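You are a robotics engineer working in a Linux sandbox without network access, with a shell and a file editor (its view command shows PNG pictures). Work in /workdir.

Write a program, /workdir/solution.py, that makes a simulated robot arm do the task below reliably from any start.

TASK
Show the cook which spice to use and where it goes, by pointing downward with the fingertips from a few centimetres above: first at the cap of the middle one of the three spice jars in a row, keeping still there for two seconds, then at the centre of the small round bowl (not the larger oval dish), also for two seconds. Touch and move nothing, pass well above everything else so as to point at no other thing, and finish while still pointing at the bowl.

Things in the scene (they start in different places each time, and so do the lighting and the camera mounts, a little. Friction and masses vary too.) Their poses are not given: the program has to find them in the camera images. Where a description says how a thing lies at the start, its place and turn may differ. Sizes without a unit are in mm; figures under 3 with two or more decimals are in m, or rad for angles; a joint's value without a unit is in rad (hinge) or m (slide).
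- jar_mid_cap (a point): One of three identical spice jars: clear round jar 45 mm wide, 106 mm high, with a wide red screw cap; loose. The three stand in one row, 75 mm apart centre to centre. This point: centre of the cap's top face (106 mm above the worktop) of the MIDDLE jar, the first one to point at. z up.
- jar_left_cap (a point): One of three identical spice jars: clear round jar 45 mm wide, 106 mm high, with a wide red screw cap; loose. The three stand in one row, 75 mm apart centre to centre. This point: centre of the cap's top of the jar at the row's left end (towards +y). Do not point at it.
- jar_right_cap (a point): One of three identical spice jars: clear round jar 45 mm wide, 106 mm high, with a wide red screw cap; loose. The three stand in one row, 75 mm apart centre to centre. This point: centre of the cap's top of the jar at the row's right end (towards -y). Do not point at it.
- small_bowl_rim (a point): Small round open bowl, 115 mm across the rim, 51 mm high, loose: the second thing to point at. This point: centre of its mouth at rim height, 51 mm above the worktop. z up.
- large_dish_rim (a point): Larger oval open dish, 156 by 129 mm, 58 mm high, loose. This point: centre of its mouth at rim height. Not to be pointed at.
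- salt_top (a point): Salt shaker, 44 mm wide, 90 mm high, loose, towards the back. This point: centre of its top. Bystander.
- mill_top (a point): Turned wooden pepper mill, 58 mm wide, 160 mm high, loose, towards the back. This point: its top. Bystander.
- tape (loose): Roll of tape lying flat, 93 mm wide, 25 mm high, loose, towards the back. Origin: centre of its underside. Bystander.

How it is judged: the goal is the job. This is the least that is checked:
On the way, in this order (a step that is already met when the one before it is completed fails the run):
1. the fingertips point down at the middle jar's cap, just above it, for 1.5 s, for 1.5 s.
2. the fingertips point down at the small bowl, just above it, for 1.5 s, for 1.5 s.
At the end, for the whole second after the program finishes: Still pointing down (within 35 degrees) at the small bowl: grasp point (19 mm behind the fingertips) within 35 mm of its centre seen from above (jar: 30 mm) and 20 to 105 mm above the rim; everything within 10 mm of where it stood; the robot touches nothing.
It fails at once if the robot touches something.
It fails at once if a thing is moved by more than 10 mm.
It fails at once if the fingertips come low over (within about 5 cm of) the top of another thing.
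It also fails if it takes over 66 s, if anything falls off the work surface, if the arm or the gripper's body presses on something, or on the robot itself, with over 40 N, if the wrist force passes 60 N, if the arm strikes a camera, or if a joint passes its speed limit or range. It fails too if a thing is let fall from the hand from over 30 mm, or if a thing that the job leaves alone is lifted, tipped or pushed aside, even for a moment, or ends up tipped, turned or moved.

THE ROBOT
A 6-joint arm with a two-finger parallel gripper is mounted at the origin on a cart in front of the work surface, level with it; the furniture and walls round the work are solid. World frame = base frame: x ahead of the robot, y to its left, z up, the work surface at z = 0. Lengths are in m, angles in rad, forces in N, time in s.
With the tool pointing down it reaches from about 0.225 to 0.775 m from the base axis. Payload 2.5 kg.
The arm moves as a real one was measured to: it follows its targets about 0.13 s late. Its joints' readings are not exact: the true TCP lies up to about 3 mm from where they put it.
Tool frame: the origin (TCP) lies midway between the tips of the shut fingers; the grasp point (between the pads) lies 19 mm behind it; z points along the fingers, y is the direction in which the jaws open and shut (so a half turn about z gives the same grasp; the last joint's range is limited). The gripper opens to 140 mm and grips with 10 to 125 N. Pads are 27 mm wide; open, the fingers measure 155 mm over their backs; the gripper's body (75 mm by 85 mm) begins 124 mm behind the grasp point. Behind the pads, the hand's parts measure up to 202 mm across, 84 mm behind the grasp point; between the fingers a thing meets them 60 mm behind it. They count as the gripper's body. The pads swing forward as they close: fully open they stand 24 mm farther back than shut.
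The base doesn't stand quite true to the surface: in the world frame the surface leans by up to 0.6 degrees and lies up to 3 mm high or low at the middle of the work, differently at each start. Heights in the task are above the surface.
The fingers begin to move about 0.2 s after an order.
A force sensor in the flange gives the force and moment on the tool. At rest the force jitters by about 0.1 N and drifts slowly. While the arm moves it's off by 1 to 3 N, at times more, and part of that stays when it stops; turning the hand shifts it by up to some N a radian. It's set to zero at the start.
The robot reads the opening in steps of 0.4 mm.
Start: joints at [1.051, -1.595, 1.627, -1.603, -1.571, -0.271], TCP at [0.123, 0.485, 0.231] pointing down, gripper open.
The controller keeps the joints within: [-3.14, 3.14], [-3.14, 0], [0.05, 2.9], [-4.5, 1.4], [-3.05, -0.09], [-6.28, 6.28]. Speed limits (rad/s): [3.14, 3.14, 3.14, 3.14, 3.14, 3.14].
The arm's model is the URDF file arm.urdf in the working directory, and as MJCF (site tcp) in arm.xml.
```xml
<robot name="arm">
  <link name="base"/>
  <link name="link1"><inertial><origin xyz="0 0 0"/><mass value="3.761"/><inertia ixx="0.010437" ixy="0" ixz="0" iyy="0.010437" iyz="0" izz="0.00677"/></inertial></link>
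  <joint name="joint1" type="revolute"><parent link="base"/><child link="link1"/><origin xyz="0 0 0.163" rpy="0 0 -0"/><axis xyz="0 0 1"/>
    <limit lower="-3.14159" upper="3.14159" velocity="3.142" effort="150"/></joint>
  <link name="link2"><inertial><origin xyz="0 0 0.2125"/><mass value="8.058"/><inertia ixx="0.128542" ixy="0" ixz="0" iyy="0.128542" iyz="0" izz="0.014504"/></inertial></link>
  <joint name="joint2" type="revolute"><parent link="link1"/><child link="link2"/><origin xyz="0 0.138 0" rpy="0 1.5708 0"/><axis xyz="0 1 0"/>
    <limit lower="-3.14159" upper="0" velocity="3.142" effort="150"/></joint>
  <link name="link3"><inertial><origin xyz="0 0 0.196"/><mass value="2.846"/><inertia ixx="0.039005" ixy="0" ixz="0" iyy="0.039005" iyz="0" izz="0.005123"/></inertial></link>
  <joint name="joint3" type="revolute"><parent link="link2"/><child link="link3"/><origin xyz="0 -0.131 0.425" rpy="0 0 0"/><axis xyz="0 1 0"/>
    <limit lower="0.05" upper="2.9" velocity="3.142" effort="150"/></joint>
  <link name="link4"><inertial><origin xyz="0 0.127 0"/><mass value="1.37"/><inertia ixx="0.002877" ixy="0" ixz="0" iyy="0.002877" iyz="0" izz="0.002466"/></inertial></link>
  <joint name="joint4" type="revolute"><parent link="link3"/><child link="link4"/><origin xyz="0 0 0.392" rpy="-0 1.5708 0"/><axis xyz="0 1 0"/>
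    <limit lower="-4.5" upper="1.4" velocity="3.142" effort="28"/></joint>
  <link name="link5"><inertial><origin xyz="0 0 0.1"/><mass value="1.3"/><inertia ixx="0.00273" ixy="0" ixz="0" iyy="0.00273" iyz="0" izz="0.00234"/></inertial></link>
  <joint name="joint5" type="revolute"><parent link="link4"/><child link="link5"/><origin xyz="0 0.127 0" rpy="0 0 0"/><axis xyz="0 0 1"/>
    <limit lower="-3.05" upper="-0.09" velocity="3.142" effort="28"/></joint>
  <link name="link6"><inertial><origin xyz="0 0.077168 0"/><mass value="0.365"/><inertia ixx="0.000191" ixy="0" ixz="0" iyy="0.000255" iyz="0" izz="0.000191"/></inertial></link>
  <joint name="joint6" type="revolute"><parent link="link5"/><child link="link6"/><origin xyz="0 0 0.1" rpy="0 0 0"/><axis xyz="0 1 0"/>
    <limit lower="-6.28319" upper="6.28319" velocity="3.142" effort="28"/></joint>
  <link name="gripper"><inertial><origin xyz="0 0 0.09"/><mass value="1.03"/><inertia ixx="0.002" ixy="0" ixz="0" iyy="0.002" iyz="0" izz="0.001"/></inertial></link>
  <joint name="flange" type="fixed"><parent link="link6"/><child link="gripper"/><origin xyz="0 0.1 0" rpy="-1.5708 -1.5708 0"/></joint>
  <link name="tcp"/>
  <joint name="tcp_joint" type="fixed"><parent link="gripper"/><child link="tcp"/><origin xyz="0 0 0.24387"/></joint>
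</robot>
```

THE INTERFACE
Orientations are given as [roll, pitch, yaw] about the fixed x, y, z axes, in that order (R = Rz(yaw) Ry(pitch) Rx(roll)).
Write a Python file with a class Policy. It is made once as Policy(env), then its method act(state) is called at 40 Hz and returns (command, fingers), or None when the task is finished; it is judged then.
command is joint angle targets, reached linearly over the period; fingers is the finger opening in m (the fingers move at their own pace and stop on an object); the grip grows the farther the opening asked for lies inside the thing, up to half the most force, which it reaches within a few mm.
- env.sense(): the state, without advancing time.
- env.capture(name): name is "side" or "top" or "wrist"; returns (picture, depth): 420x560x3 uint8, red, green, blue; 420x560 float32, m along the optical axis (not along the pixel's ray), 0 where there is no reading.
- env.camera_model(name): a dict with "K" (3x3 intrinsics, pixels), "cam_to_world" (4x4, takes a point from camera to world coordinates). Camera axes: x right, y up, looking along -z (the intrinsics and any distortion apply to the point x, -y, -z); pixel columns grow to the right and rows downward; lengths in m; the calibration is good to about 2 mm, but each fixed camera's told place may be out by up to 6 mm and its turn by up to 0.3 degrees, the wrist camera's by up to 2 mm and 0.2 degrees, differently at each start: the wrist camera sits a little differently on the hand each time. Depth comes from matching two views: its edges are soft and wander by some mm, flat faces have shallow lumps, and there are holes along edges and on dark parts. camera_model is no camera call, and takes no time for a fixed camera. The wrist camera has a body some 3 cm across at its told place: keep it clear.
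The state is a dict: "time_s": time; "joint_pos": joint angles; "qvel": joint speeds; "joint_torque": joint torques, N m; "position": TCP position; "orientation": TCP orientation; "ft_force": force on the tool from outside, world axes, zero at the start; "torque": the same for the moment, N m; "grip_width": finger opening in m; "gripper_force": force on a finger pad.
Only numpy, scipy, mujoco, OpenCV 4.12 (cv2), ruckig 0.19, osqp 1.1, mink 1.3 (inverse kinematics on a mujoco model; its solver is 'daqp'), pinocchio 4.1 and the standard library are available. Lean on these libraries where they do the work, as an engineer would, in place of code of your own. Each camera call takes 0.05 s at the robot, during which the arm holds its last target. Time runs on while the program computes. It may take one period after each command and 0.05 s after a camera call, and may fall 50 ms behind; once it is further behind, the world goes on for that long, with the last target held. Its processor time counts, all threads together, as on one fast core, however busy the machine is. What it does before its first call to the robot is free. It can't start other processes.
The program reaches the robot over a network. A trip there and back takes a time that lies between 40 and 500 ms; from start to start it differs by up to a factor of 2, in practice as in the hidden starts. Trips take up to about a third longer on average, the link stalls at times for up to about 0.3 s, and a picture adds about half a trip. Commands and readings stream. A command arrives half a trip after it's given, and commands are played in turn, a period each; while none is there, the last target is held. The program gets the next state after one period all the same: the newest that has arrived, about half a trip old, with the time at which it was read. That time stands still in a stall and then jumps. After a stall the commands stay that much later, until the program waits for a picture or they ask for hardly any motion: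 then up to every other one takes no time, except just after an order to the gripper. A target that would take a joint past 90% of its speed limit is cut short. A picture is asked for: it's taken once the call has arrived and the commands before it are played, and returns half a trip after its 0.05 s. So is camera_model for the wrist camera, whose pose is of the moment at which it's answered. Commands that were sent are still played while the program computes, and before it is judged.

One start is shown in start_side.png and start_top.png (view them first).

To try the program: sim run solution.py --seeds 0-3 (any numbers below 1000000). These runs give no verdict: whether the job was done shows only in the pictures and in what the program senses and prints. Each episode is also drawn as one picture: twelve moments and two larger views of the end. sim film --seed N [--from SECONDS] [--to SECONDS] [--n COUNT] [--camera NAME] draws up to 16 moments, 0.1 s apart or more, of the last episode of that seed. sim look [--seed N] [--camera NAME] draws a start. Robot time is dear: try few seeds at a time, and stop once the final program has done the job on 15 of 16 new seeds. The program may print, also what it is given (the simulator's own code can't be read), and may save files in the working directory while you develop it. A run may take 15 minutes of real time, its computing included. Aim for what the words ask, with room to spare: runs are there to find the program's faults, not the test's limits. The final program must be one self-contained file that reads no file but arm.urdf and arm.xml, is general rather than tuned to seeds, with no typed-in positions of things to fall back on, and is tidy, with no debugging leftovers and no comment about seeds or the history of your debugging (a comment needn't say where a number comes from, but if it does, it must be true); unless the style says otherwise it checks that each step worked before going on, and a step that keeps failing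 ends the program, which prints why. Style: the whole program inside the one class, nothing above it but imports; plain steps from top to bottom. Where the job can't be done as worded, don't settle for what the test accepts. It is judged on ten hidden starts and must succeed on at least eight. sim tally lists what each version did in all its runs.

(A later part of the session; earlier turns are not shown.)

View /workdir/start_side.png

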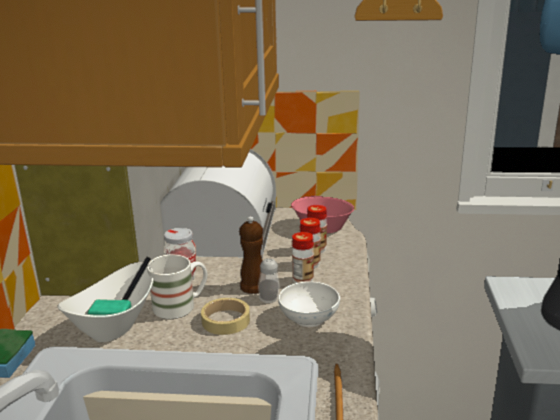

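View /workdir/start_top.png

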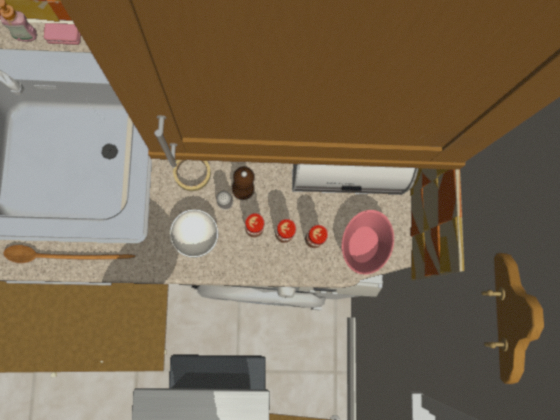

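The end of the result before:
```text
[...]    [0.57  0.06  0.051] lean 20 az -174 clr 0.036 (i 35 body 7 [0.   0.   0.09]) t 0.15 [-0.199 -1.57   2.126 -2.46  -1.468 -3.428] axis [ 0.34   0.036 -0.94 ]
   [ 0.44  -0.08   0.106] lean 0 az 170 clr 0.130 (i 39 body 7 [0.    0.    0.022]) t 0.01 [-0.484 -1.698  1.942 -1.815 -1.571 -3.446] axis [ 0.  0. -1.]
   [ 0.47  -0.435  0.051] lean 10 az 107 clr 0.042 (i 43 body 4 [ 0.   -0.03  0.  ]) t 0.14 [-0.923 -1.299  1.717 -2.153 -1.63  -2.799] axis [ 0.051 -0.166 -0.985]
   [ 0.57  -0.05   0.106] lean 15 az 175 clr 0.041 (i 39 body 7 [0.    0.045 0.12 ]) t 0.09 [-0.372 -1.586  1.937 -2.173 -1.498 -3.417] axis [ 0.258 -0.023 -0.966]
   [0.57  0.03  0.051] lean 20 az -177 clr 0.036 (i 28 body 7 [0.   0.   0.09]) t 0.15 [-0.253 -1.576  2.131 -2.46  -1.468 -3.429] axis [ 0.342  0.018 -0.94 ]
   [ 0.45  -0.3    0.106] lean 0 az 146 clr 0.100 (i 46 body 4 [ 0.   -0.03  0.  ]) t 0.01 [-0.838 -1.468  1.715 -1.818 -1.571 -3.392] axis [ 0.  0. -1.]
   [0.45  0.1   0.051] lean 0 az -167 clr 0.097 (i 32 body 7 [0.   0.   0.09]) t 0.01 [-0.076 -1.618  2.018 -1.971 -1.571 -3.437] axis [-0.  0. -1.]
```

```bash
cd /workdir; sim run solution.py --seeds 100-107
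```

```text
seed 100: ran (22.38 s, 0.55 s of it while the program computed)
  peaks (forces smoothed over 0.04 s; joint_speed as a share of its limit): {'wrist_N': 0.72, 'joint_speed': 0.33}
  printed:
    Pointed at the middle jar, at [ 0.52  -0.212  0.108], for 2 s.
    Pointed at the small bowl, at [0.514 0.058 0.054], for 2 s.
seed 101: ran (22.24 s, 0.66 s of it while the program computed)
  peaks (forces smoothed over 0.04 s; joint_speed as a share of its limit): {'wrist_N': 1.48, 'joint_speed': 0.35}
  printed:
    Pointed at the middle jar, at [ 0.48  -0.171  0.103], for 2 s.
    Pointed at the small bowl, at [0.551 0.007 0.048], for 2 s.
seed 102: ran (21.84 s, 0.68 s of it while the program computed)
  peaks (forces smoothed over 0.04 s; joint_speed as a share of its limit): {'wrist_N': 1.57, 'joint_speed': 0.36}
  printed:
    Pointed at the middle jar, at [ 0.46  -0.146  0.103], for 2 s.
    Pointed at the small bowl, at [0.518 0.046 0.048], for 2 s.
seed 103: ran (23.06 s, 0.72 s of it while the program computed)
  peaks (forces smoothed over 0.04 s; joint_speed as a share of its limit): {'wrist_N': 1.95, 'joint_speed': 0.34}
  printed:
    Pointed at the middle jar, at [ 0.538 -0.127  0.104], for 2 s.
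    Pointed at the small bowl, at [ 0.524 -0.396  0.049], for 2 s.
seed 104: ran (22.04 s, 0.9 s of it while the program computed)
  peaks (forces smoothed over 0.04 s; joint_speed as a share of its limit): {'wrist_N': 1.55, 'joint_speed': 0.32}
  printed:
    Pointed at the middle jar, at [ 0.553 -0.184  0.108], for 2 s.
    Pointed at the small bowl, at [ 0.508 -0.387  0.052], for 2 s.
seed 105: ran (22.58 s, 1.05 s of it while the program computed)
  peaks (forces smoothed over 0.04 s; joint_speed as a share of its limit): {'wrist_N': 1.07, 'joint_speed': 0.33}
  printed:
    Pointed at the middle jar, at [ 0.581 -0.083  0.11 ], for 2 s.
    Pointed at the small bowl, at [ 0.536 -0.274  0.055], for 2 s.
seed 106: ran (23.32 s, 0.6 s of it while the program computed)
  peaks (forces smoothed over 0.04 s; joint_speed as a share of its limit): {'wrist_N': 0.88, 'joint_speed': 0.34}
  printed:
    Pointed at the middle jar, at [ 0.513 -0.146  0.107], for 2 s.
    Pointed at the small bowl, at [ 0.501 -0.403  0.05 ], for 2 s.
seed 107: ran (22.46 s, 0.6 s of it while the program computed)
  peaks (forces smoothed over 0.04 s; joint_speed as a share of its limit): {'wrist_N': 0.68, 'joint_speed': 0.33}
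  printed:
    Pointed at the middle jar, at [ 0.518 -0.212  0.102], for 2 s.
    Pointed at the small bowl, at [0.477 0.054 0.048], for 2 s.
seed 100 drawn, picture: /workdir/pics/film_20_100.png
seed 101 drawn, picture: /workdir/pics/film_20_101.png
seed 102 drawn, picture: /workdir/pics/film_20_102.png
seed 103 drawn, picture: /workdir/pics/film_20_103.png
seed 104 drawn, picture: /workdir/pics/film_20_104.png
seed 105 drawn, picture: /workdir/pics/film_20_105.png
seed 106 drawn, picture: /workdir/pics/film_20_106.png
seed 107 drawn, picture: /workdir/pics/film_20_107.png
8 run
```

```bash
cd /workdir; cat > dev/s.py <<'E'
import cv2,glob,sys,numpy as np
L=[]
for f in sorted(glob.glob(sys.argv[1])):
    im=cv2.imread(f);L.append(np.hstack([im[225:450,300:900],cv2.resize(im[675:],(600,225),interpolation=cv2.INTER_AREA)]))
cv2.imwrite('dev/s.png',np.vstack(L))
E
python3 dev/s.py 'pics/film_20_*'
```

View /workdir/dev/s.png

View /workdir/pics/film_20_105.png

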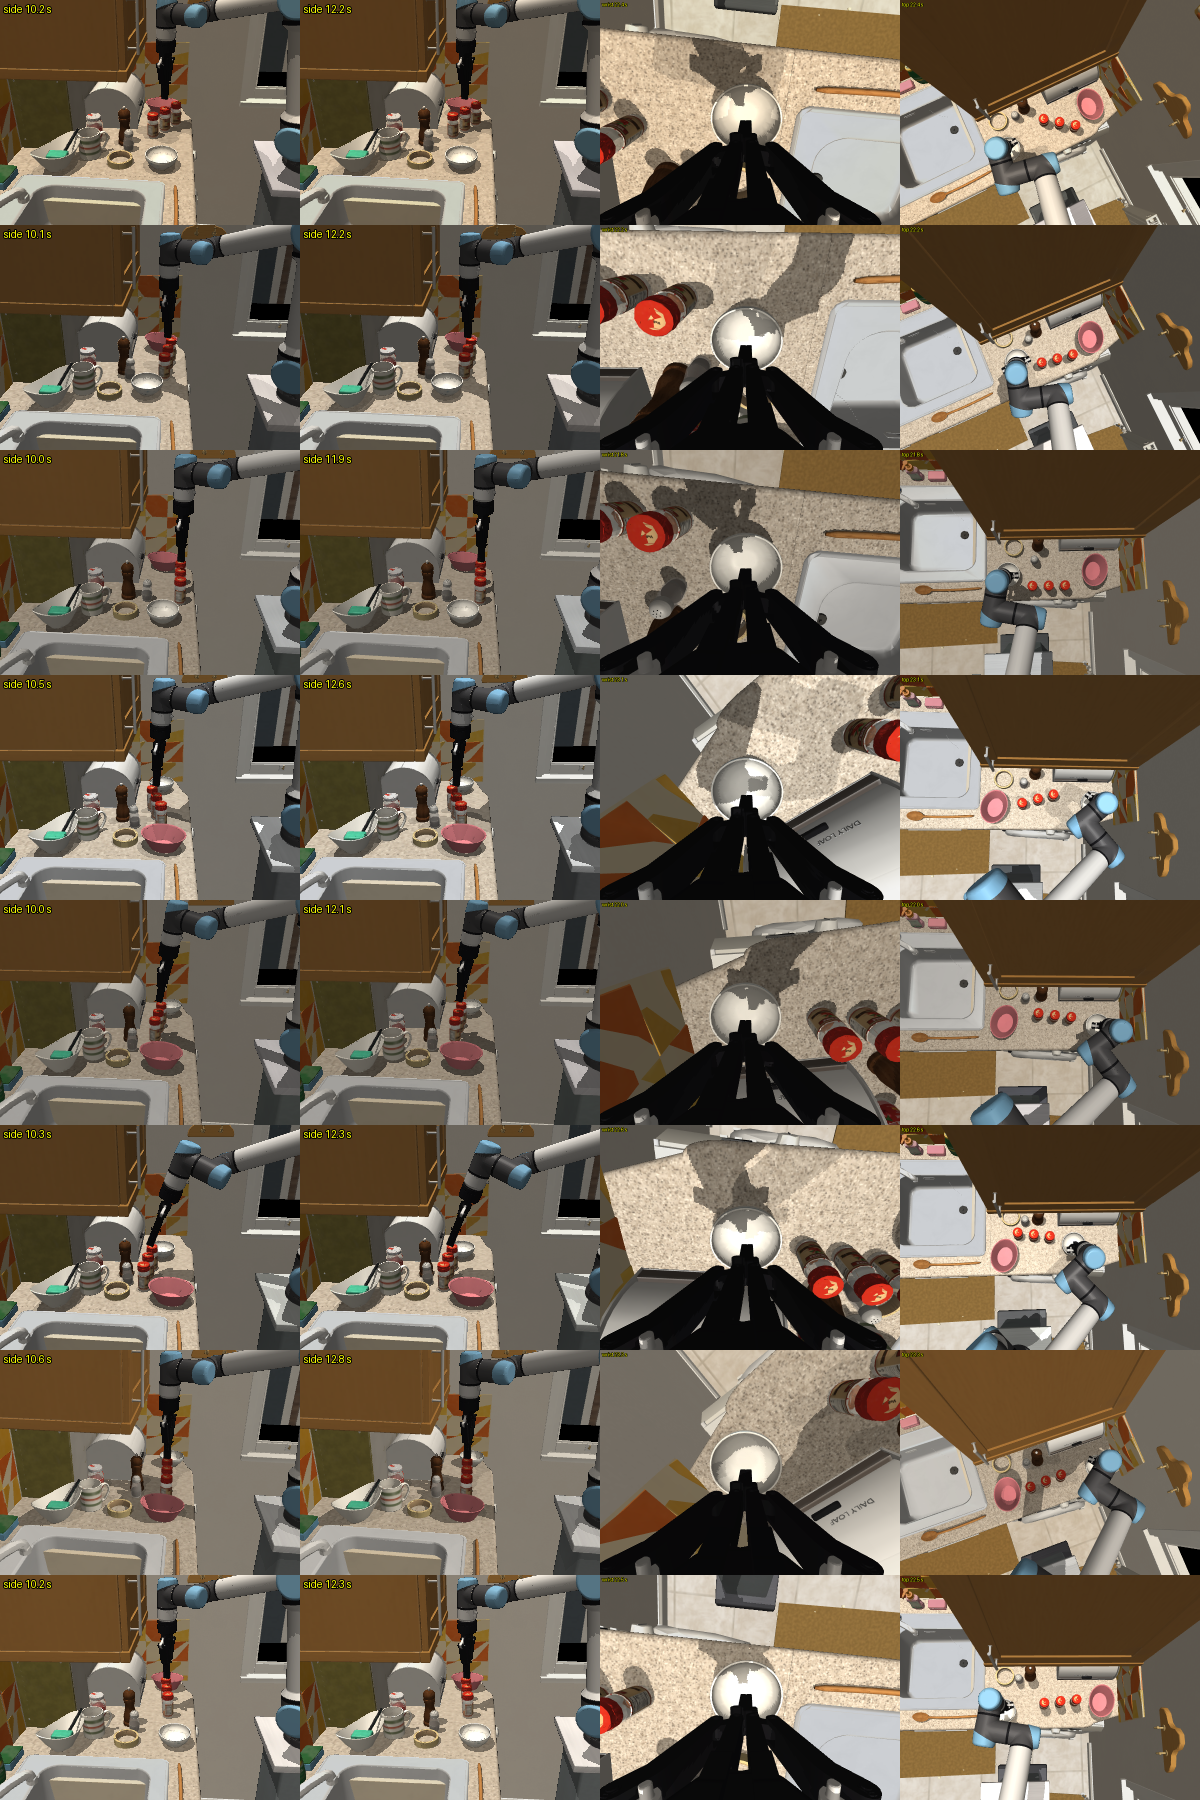

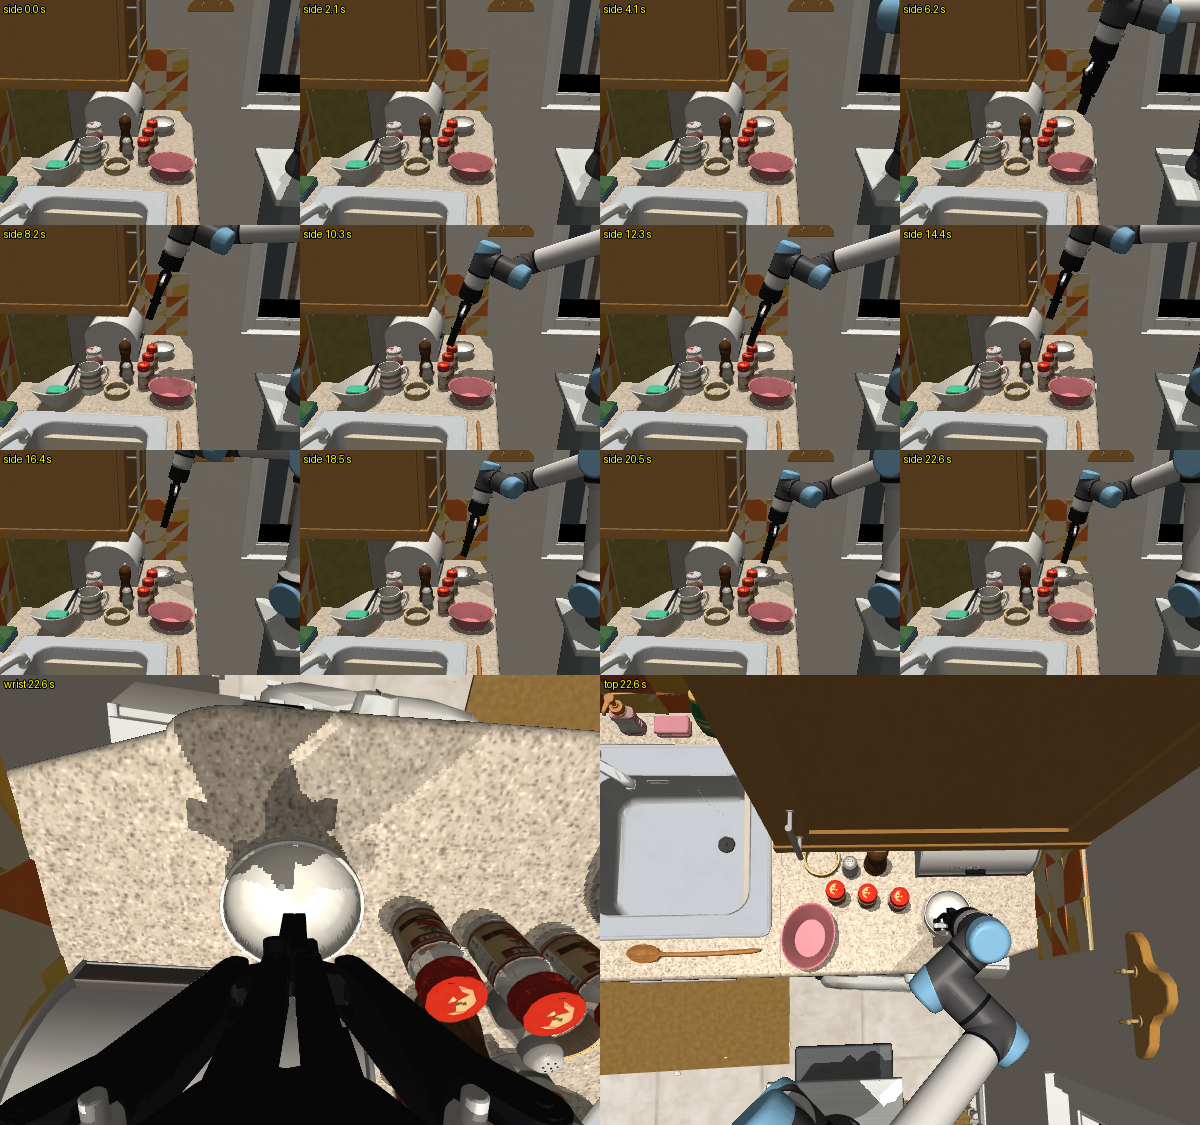

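```bash
cd /workdir; sim run solution.py --seeds 108-115 | grep -v drawn; python3 dev/s.py 'pics/film_2[1-9]_1*'; sim film --seed 105 --from 8 --to 15 --n 8 --camera wrist; sim tally
```

View /workdir/dev/s.png

```text
seed 108: ran (22.9 s, 0.7 s of it while the program computed)
  peaks (forces smoothed over 0.04 s; joint_speed as a share of its limit): {'wrist_N': 0.7, 'joint_speed': 0.32}
  printed:
    Pointed at the middle jar, at [ 0.547 -0.187  0.108], for 2 s.
    Pointed at the small bowl, at [ 0.519 -0.385  0.052], for 2 s.
seed 109: ran (23.5 s, 0.59 s of it while the program computed)
  peaks (forces smoothed over 0.04 s; joint_speed as a share of its limit): {'wrist_N': 1.52, 'joint_speed': 0.33}
  printed:
    Pointed at the middle jar, at [ 0.534 -0.16   0.108], for 2 s.
    Pointed at the small bowl, at [ 0.499 -0.375  0.053], for 2 s.
seed 110: ran (24.05 s, 0.62 s of it while the program computed)
  peaks (forces smoothed over 0.04 s; joint_speed as a share of its limit): {'wrist_N': 1.28, 'joint_speed': 0.35}
  printed:
    Pointed at the middle jar, at [ 0.529 -0.125  0.107], for 2 s.
    Pointed at the small bowl, at [0.478 0.065 0.052], for 2 s.
seed 111: ran (23.52 s, 0.85 s of it while the program computed)
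  peaks (forces smoothed over 0.04 s; joint_speed as a share of its limit): {'wrist_N': 1.2, 'joint_speed': 0.35}
  printed:
    Pointed at the middle jar, at [ 0.493 -0.176  0.108], for 2 s.
    Pointed at the small bowl, at [ 0.498 -0.419  0.054], for 2 s.
seed 112: ran (22.85 s, 0.67 s of it while the program computed)
  peaks (forces smoothed over 0.04 s; joint_speed as a share of its limit): {'wrist_N': 1.88, 'joint_speed': 0.35}
  printed:
    Pointed at the middle jar, at [ 0.488 -0.154  0.104], for 2 s.
    Pointed at the small bowl, at [ 0.497 -0.376  0.049], for 2 s.
seed 113: ran (21.36 s, 0.67 s of it while the program computed)
  peaks (forces smoothed over 0.04 s; joint_speed as a share of its limit): {'wrist_N': 0.97, 'joint_speed': 0.36}
  printed:
    Pointed at the middle jar, at [ 0.461 -0.133  0.111], for 2 s.
    Pointed at the small bowl, at [ 0.542 -0.29   0.055], for 2 s.
seed 114: ran (21.96 s, 1.03 s of it while the program computed)
  peaks (forces smoothed over 0.04 s; joint_speed as a share of its limit): {'wrist_N': 1.31, 'joint_speed': 0.32}
  printed:
    Pointed at the middle jar, at [ 0.558 -0.194  0.104], for 2 s.
    Pointed at the small bowl, at [ 0.53 -0.39  0.05], for 2 s.
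seed 115: ran (22.94 s, 0.67 s of it while the program computed)
  peaks (forces smoothed over 0.04 s; joint_speed as a share of its limit): {'wrist_N': 0.99, 'joint_speed': 0.35}
  printed:
    Pointed at the middle jar, at [ 0.466 -0.177  0.103], for 2 s.
    Pointed at the small bowl, at [0.54  0.017 0.048], for 2 s.
8 run
picture: /workdir/pics/part_0_105.png
version 1, dev/probe.py: 4 runs, on seeds 0-3; peak wrist force 0 N, highest fall 0 mm, largest shift of a thing to be left alone 0 mm
version 2, dev/logged.py: 2 runs, on seeds 0,2; peak wrist force 2 N, highest fall 0 mm, largest shift of a thing to be left alone 0 mm
version 3, dev/logged.py: 6 runs, on seeds 4-9; peak wrist force 2 N, highest fall 0 mm, largest shift of a thing to be left alone 0 mm
version 4, solution.py as it stands: 16 runs, on seeds 100-115; peak wrist force 2 N, highest fall 0 mm, largest shift of a thing to be left alone 0 mm
```

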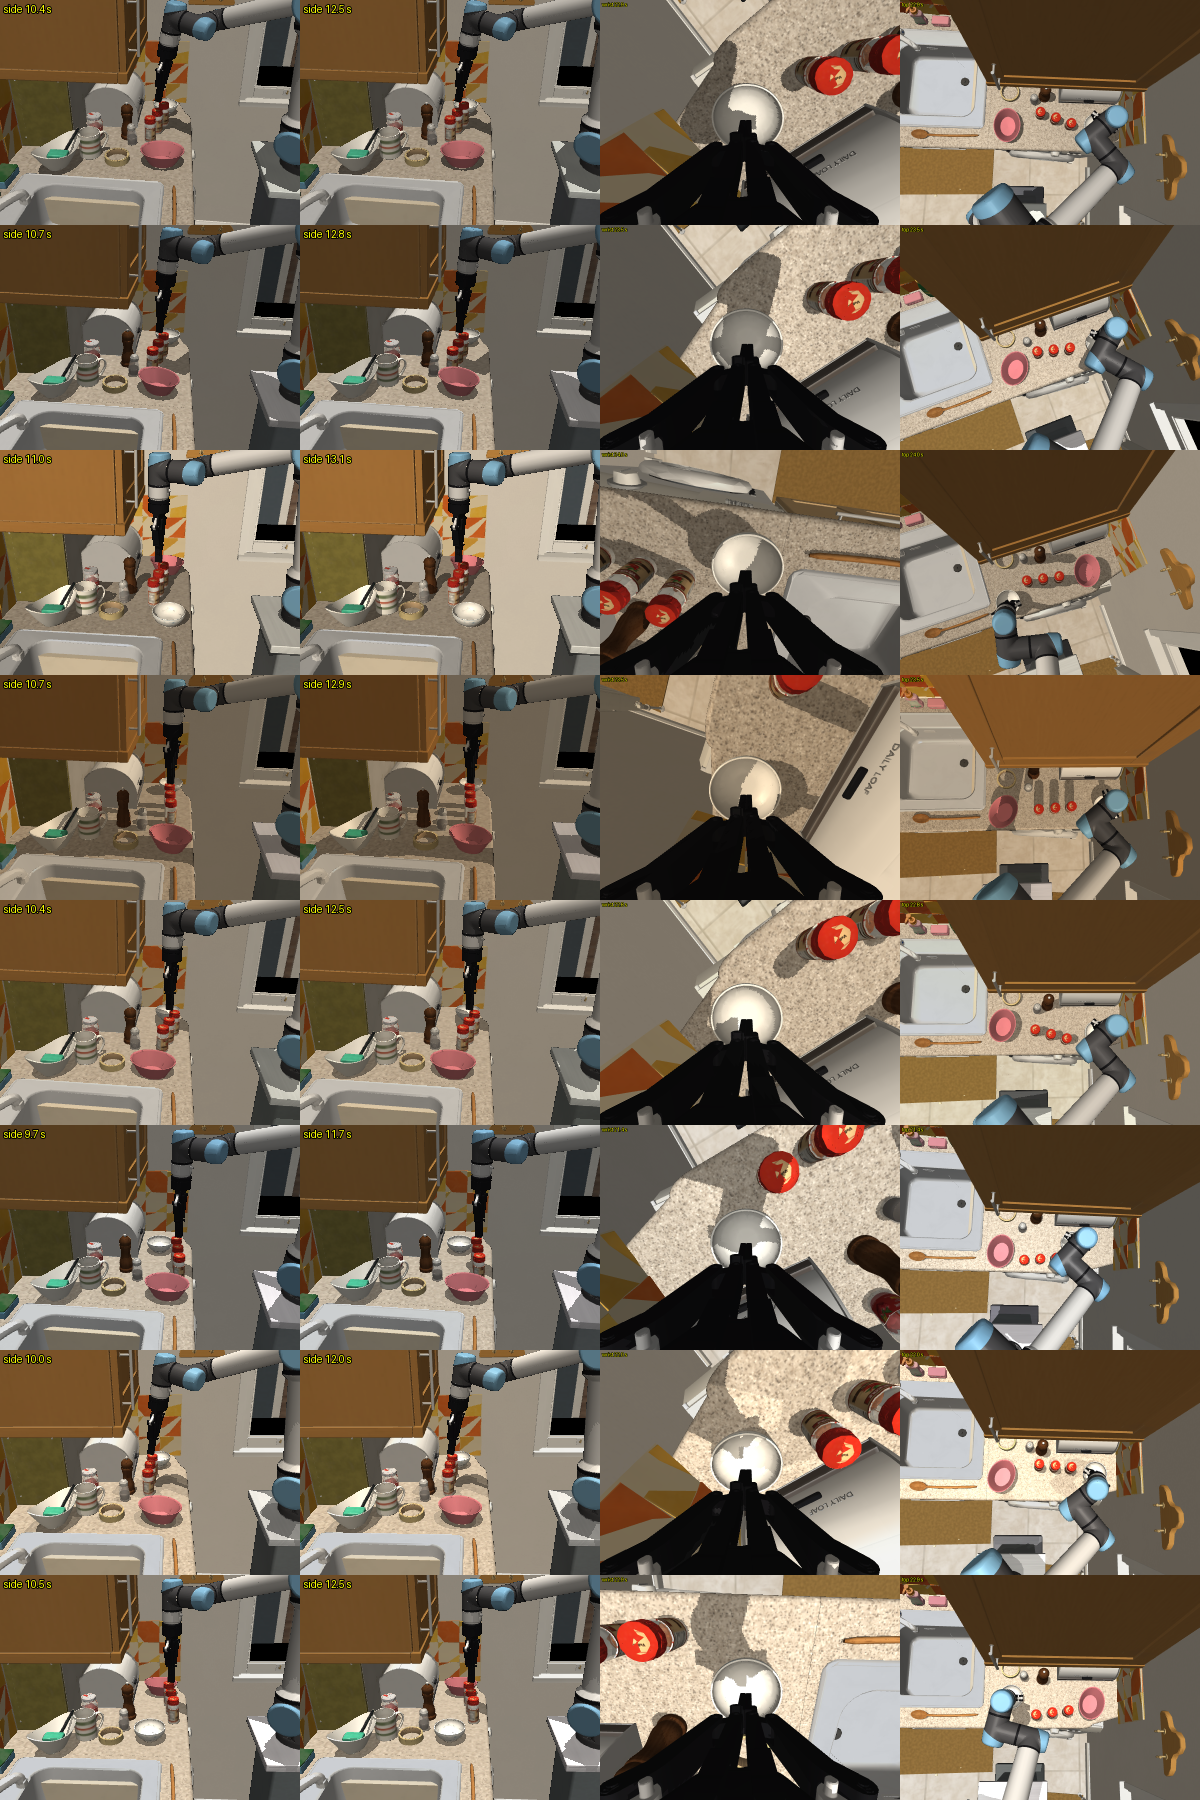

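View /workdir/pics/part_0_105.png

```bash
cd /workdir; sed -n 150,240p solution.py
```

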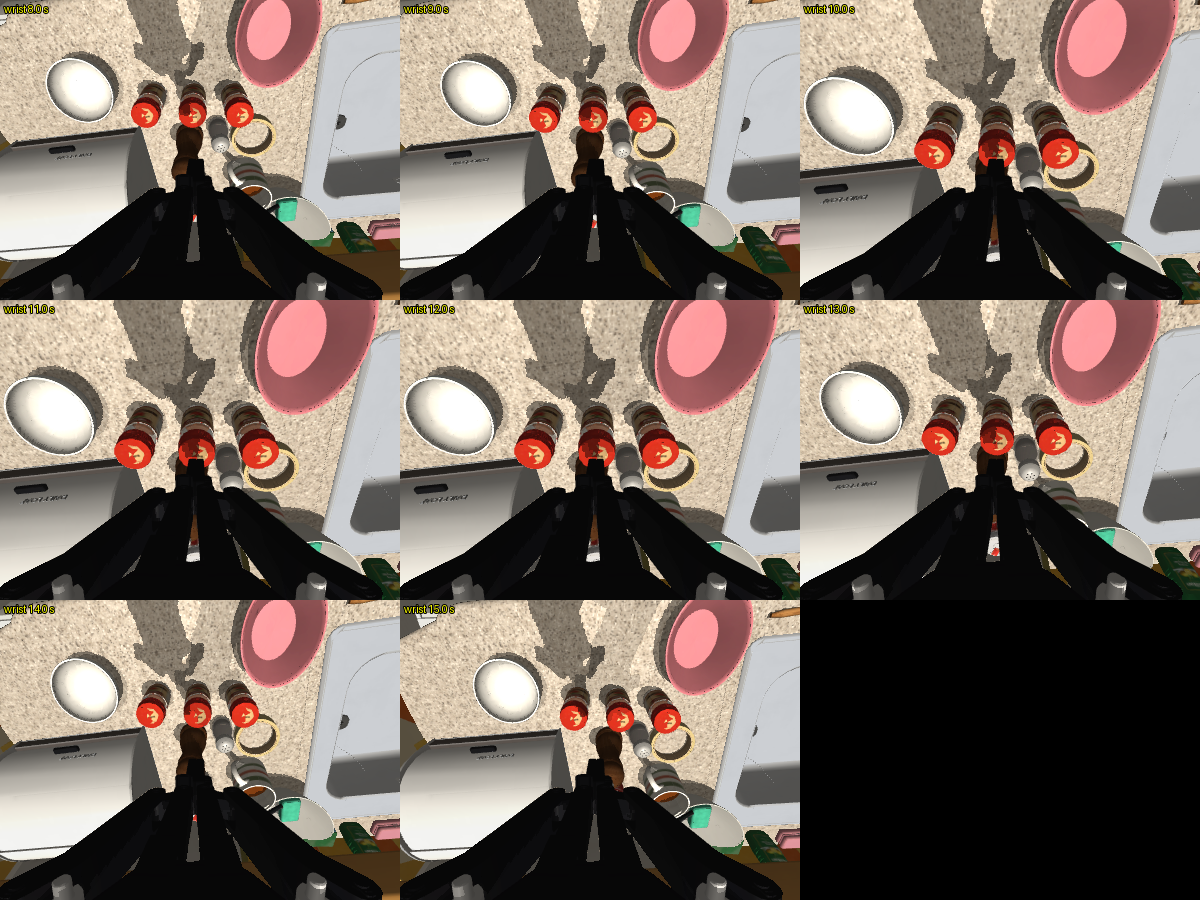

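```text
        x0, y0 = self.PLAN_ORIGIN
        to_pixels = projection @ [[self.CELL, 0, x0], [0, self.CELL, y0], [0, 0, level + height], [0, 0, 1]]
        plan = cv2.warpPerspective(picture, to_pixels, self.PLAN_SIZE,
                                   flags=cv2.WARP_INVERSE_MAP | cv2.INTER_LINEAR)
        heights = cv2.warpPerspective((z - level).astype(np.float32), to_pixels, self.PLAN_SIZE,
                                      flags=cv2.WARP_INVERSE_MAP | cv2.INTER_NEAREST, borderValue=np.nan)
        return plan, heights, level

    def find_middle_cap(self, view):
        """The middle of three red discs of a cap's size and height that stand in a row."""
        # A cap's red side shows too, so its outline is centred a little below its top.
        plan, heights, level = self.plan_view(view, self.JAR_HEIGHT - 0.008)
        hue, saturation, value = cv2.split(cv2.cvtColor(plan.astype(np.float32), cv2.COLOR_RGB2HSV))
        reddish = ((hue < 16) | (hue > 350)) & (saturation > 0.3) & (value > 40)
        at_cap_height = np.abs(heights - self.JAR_HEIGHT) < 0.025
        if not np.any(reddish & at_cap_height):
            return None
        # Glare washes colours out, so the caps themselves set how strong the red must be.
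        is_red = reddish & (saturation > 0.75 * np.median(saturation[reddish & at_cap_height]))
        outlines, _ = cv2.findContours(is_red.astype(np.uint8), cv2.RETR_EXTERNAL, cv2.CHAIN_APPROX_SIMPLE)

        caps = []
        for outline in outlines:
            (column, row), radius = cv2.minEnclosingCircle(outline)
            if not 0.8 < radius * self.CELL / self.JAR_RADIUS < 1.35:
                continue
            if cv2.getRectSubPix(at_cap_height.astype(np.float32), (15, 15), (column, row)).mean() > 0.3:
                caps.append(self.PLAN_ORIGIN + self.CELL * np.array([column, row]))

        for left, middle, right in itertools.permutations(caps, 3):
            spaced = abs(np.linalg.norm(left - right) - 2 * self.JAR_SPACING) < 0.02
            if spaced and np.linalg.norm((left + right) / 2 - middle) < 0.012:
                return np.append(middle, level + self.JAR_HEIGHT)
        return None

    def find_bowl(self, view):
        """The centre of a round edge of the rim's size with a hollow, raised wall inside it."""
        plan, heights, level = self.plan_view(view, self.BOWL_HEIGHT)
        x, y = self.CELL * np.mgrid[-80:81, -80:81][::-1]
        radius, bearing = np.hypot(x, y), np.arctan2(y, x)

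        def mean_over(image, zone, weight=1.0):
            return cv2.filter2D(image.astype(np.float32), -1, zone * weight / zone.sum())

        # How well the picture's edges run along a rim round each place, from -1 to 1.
        # Angles are doubled so that light-to-dark and dark-to-light edges count alike;
        # the edges of the cupboard and other tall things are left out.
        grey = cv2.GaussianBlur(cv2.cvtColor(plan, cv2.COLOR_RGB2GRAY).astype(np.float32), (0, 0), 1.0)
        dx, dy = cv2.Sobel(grey, -1, 1, 0, scale=1 / 8), cv2.Sobel(grey, -1, 0, 1, scale=1 / 8)
        tall = cv2.dilate((heights > 0.15).astype(np.uint8), np.ones((15, 15))) > 0
        dx[tall] = dy[tall] = 0
        strength = dx ** 2 + dy ** 2 + 4.0
        rim = (radius > self.BOWL_RADIUS - 0.0065) & (radius < self.BOWL_RADIUS - 0.0005)
        roundness = (mean_over((dx ** 2 - dy ** 2) / strength, rim, np.cos(2 * bearing))
                     + mean_over(2 * dx * dy / strength, rim, np.sin(2 * bearing)))

        # Only places with a bowl's relief count.
        seen = np.abs(heights) < 1.5 * self.BOWL_HEIGHT
        wall, floor = (mean_over(np.where(seen, heights, 0), zone) / np.maximum(mean_over(seen, zone), 0.2)
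                       for zone in (np.abs(radius - 0.85 * self.BOWL_RADIUS) < 0.005, radius < 0.02))
        roundness[(wall < 0.012) | (wall < floor + 0.004)] = 0

        # An end of the oval dish is round too, but its wall carries on outside the circle.
        overrun = mean_over(seen & (heights > 0.02), np.abs(radius - self.BOWL_RADIUS - 0.014) < 0.005)
        _, best, _, cell = cv2.minMaxLoc(roundness - 2 * overrun)
        if best < 0.3:
            return None
        return np.append(self.PLAN_ORIGIN + self.CELL * np.array(cell), level + self.BOWL_HEIGHT)

    def map_obstacles(self):
        """Keeps what the fixed cameras see above the worktop, without the robot itself."""
        top, side = (self.look(camera)[1].reshape(-1, 3) for camera in ("top", "side"))
        # The side view's soft edges trail behind the low things, so it gives only the furniture.
        points = np.vstack([top[top[:, 2] > 0.02], side[side[:, 2] > 0.2]])
        points = points[np.linalg.norm(points, axis=1) < 1.2]
        voxels = np.ravel_multi_index(((points + 1.2) / 0.008).astype(int).T, (301, 301, 301))
        points = points[np.unique(voxels, return_index=True)[1]]
        stray = cKDTree(points).query_ball_point(points, 0.03, return_length=True) < 20
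        on_robot = cKDTree(self.balls(self.target)).query(points, distance_upper_bound=0.15)[0] < 0.15
        on_base = np.linalg.norm(points[:, :2], axis=1) < 0.15
        self.obstacles = cKDTree(points[~(stray | on_robot | on_base)])

    # ------------------------------------------------------------------ planning

    def choose_turn(self, name, spot):
        """The most upright hand that keeps the arm well clear of cupboard, wall and things.

        The hand leans back, roughly towards the base, with its camera on that side.
        """
        to_base = np.arctan2(-spot[1], -spot[0])
        best_turn, best_clearance = None, self.LEAST_CLEARANCE
```

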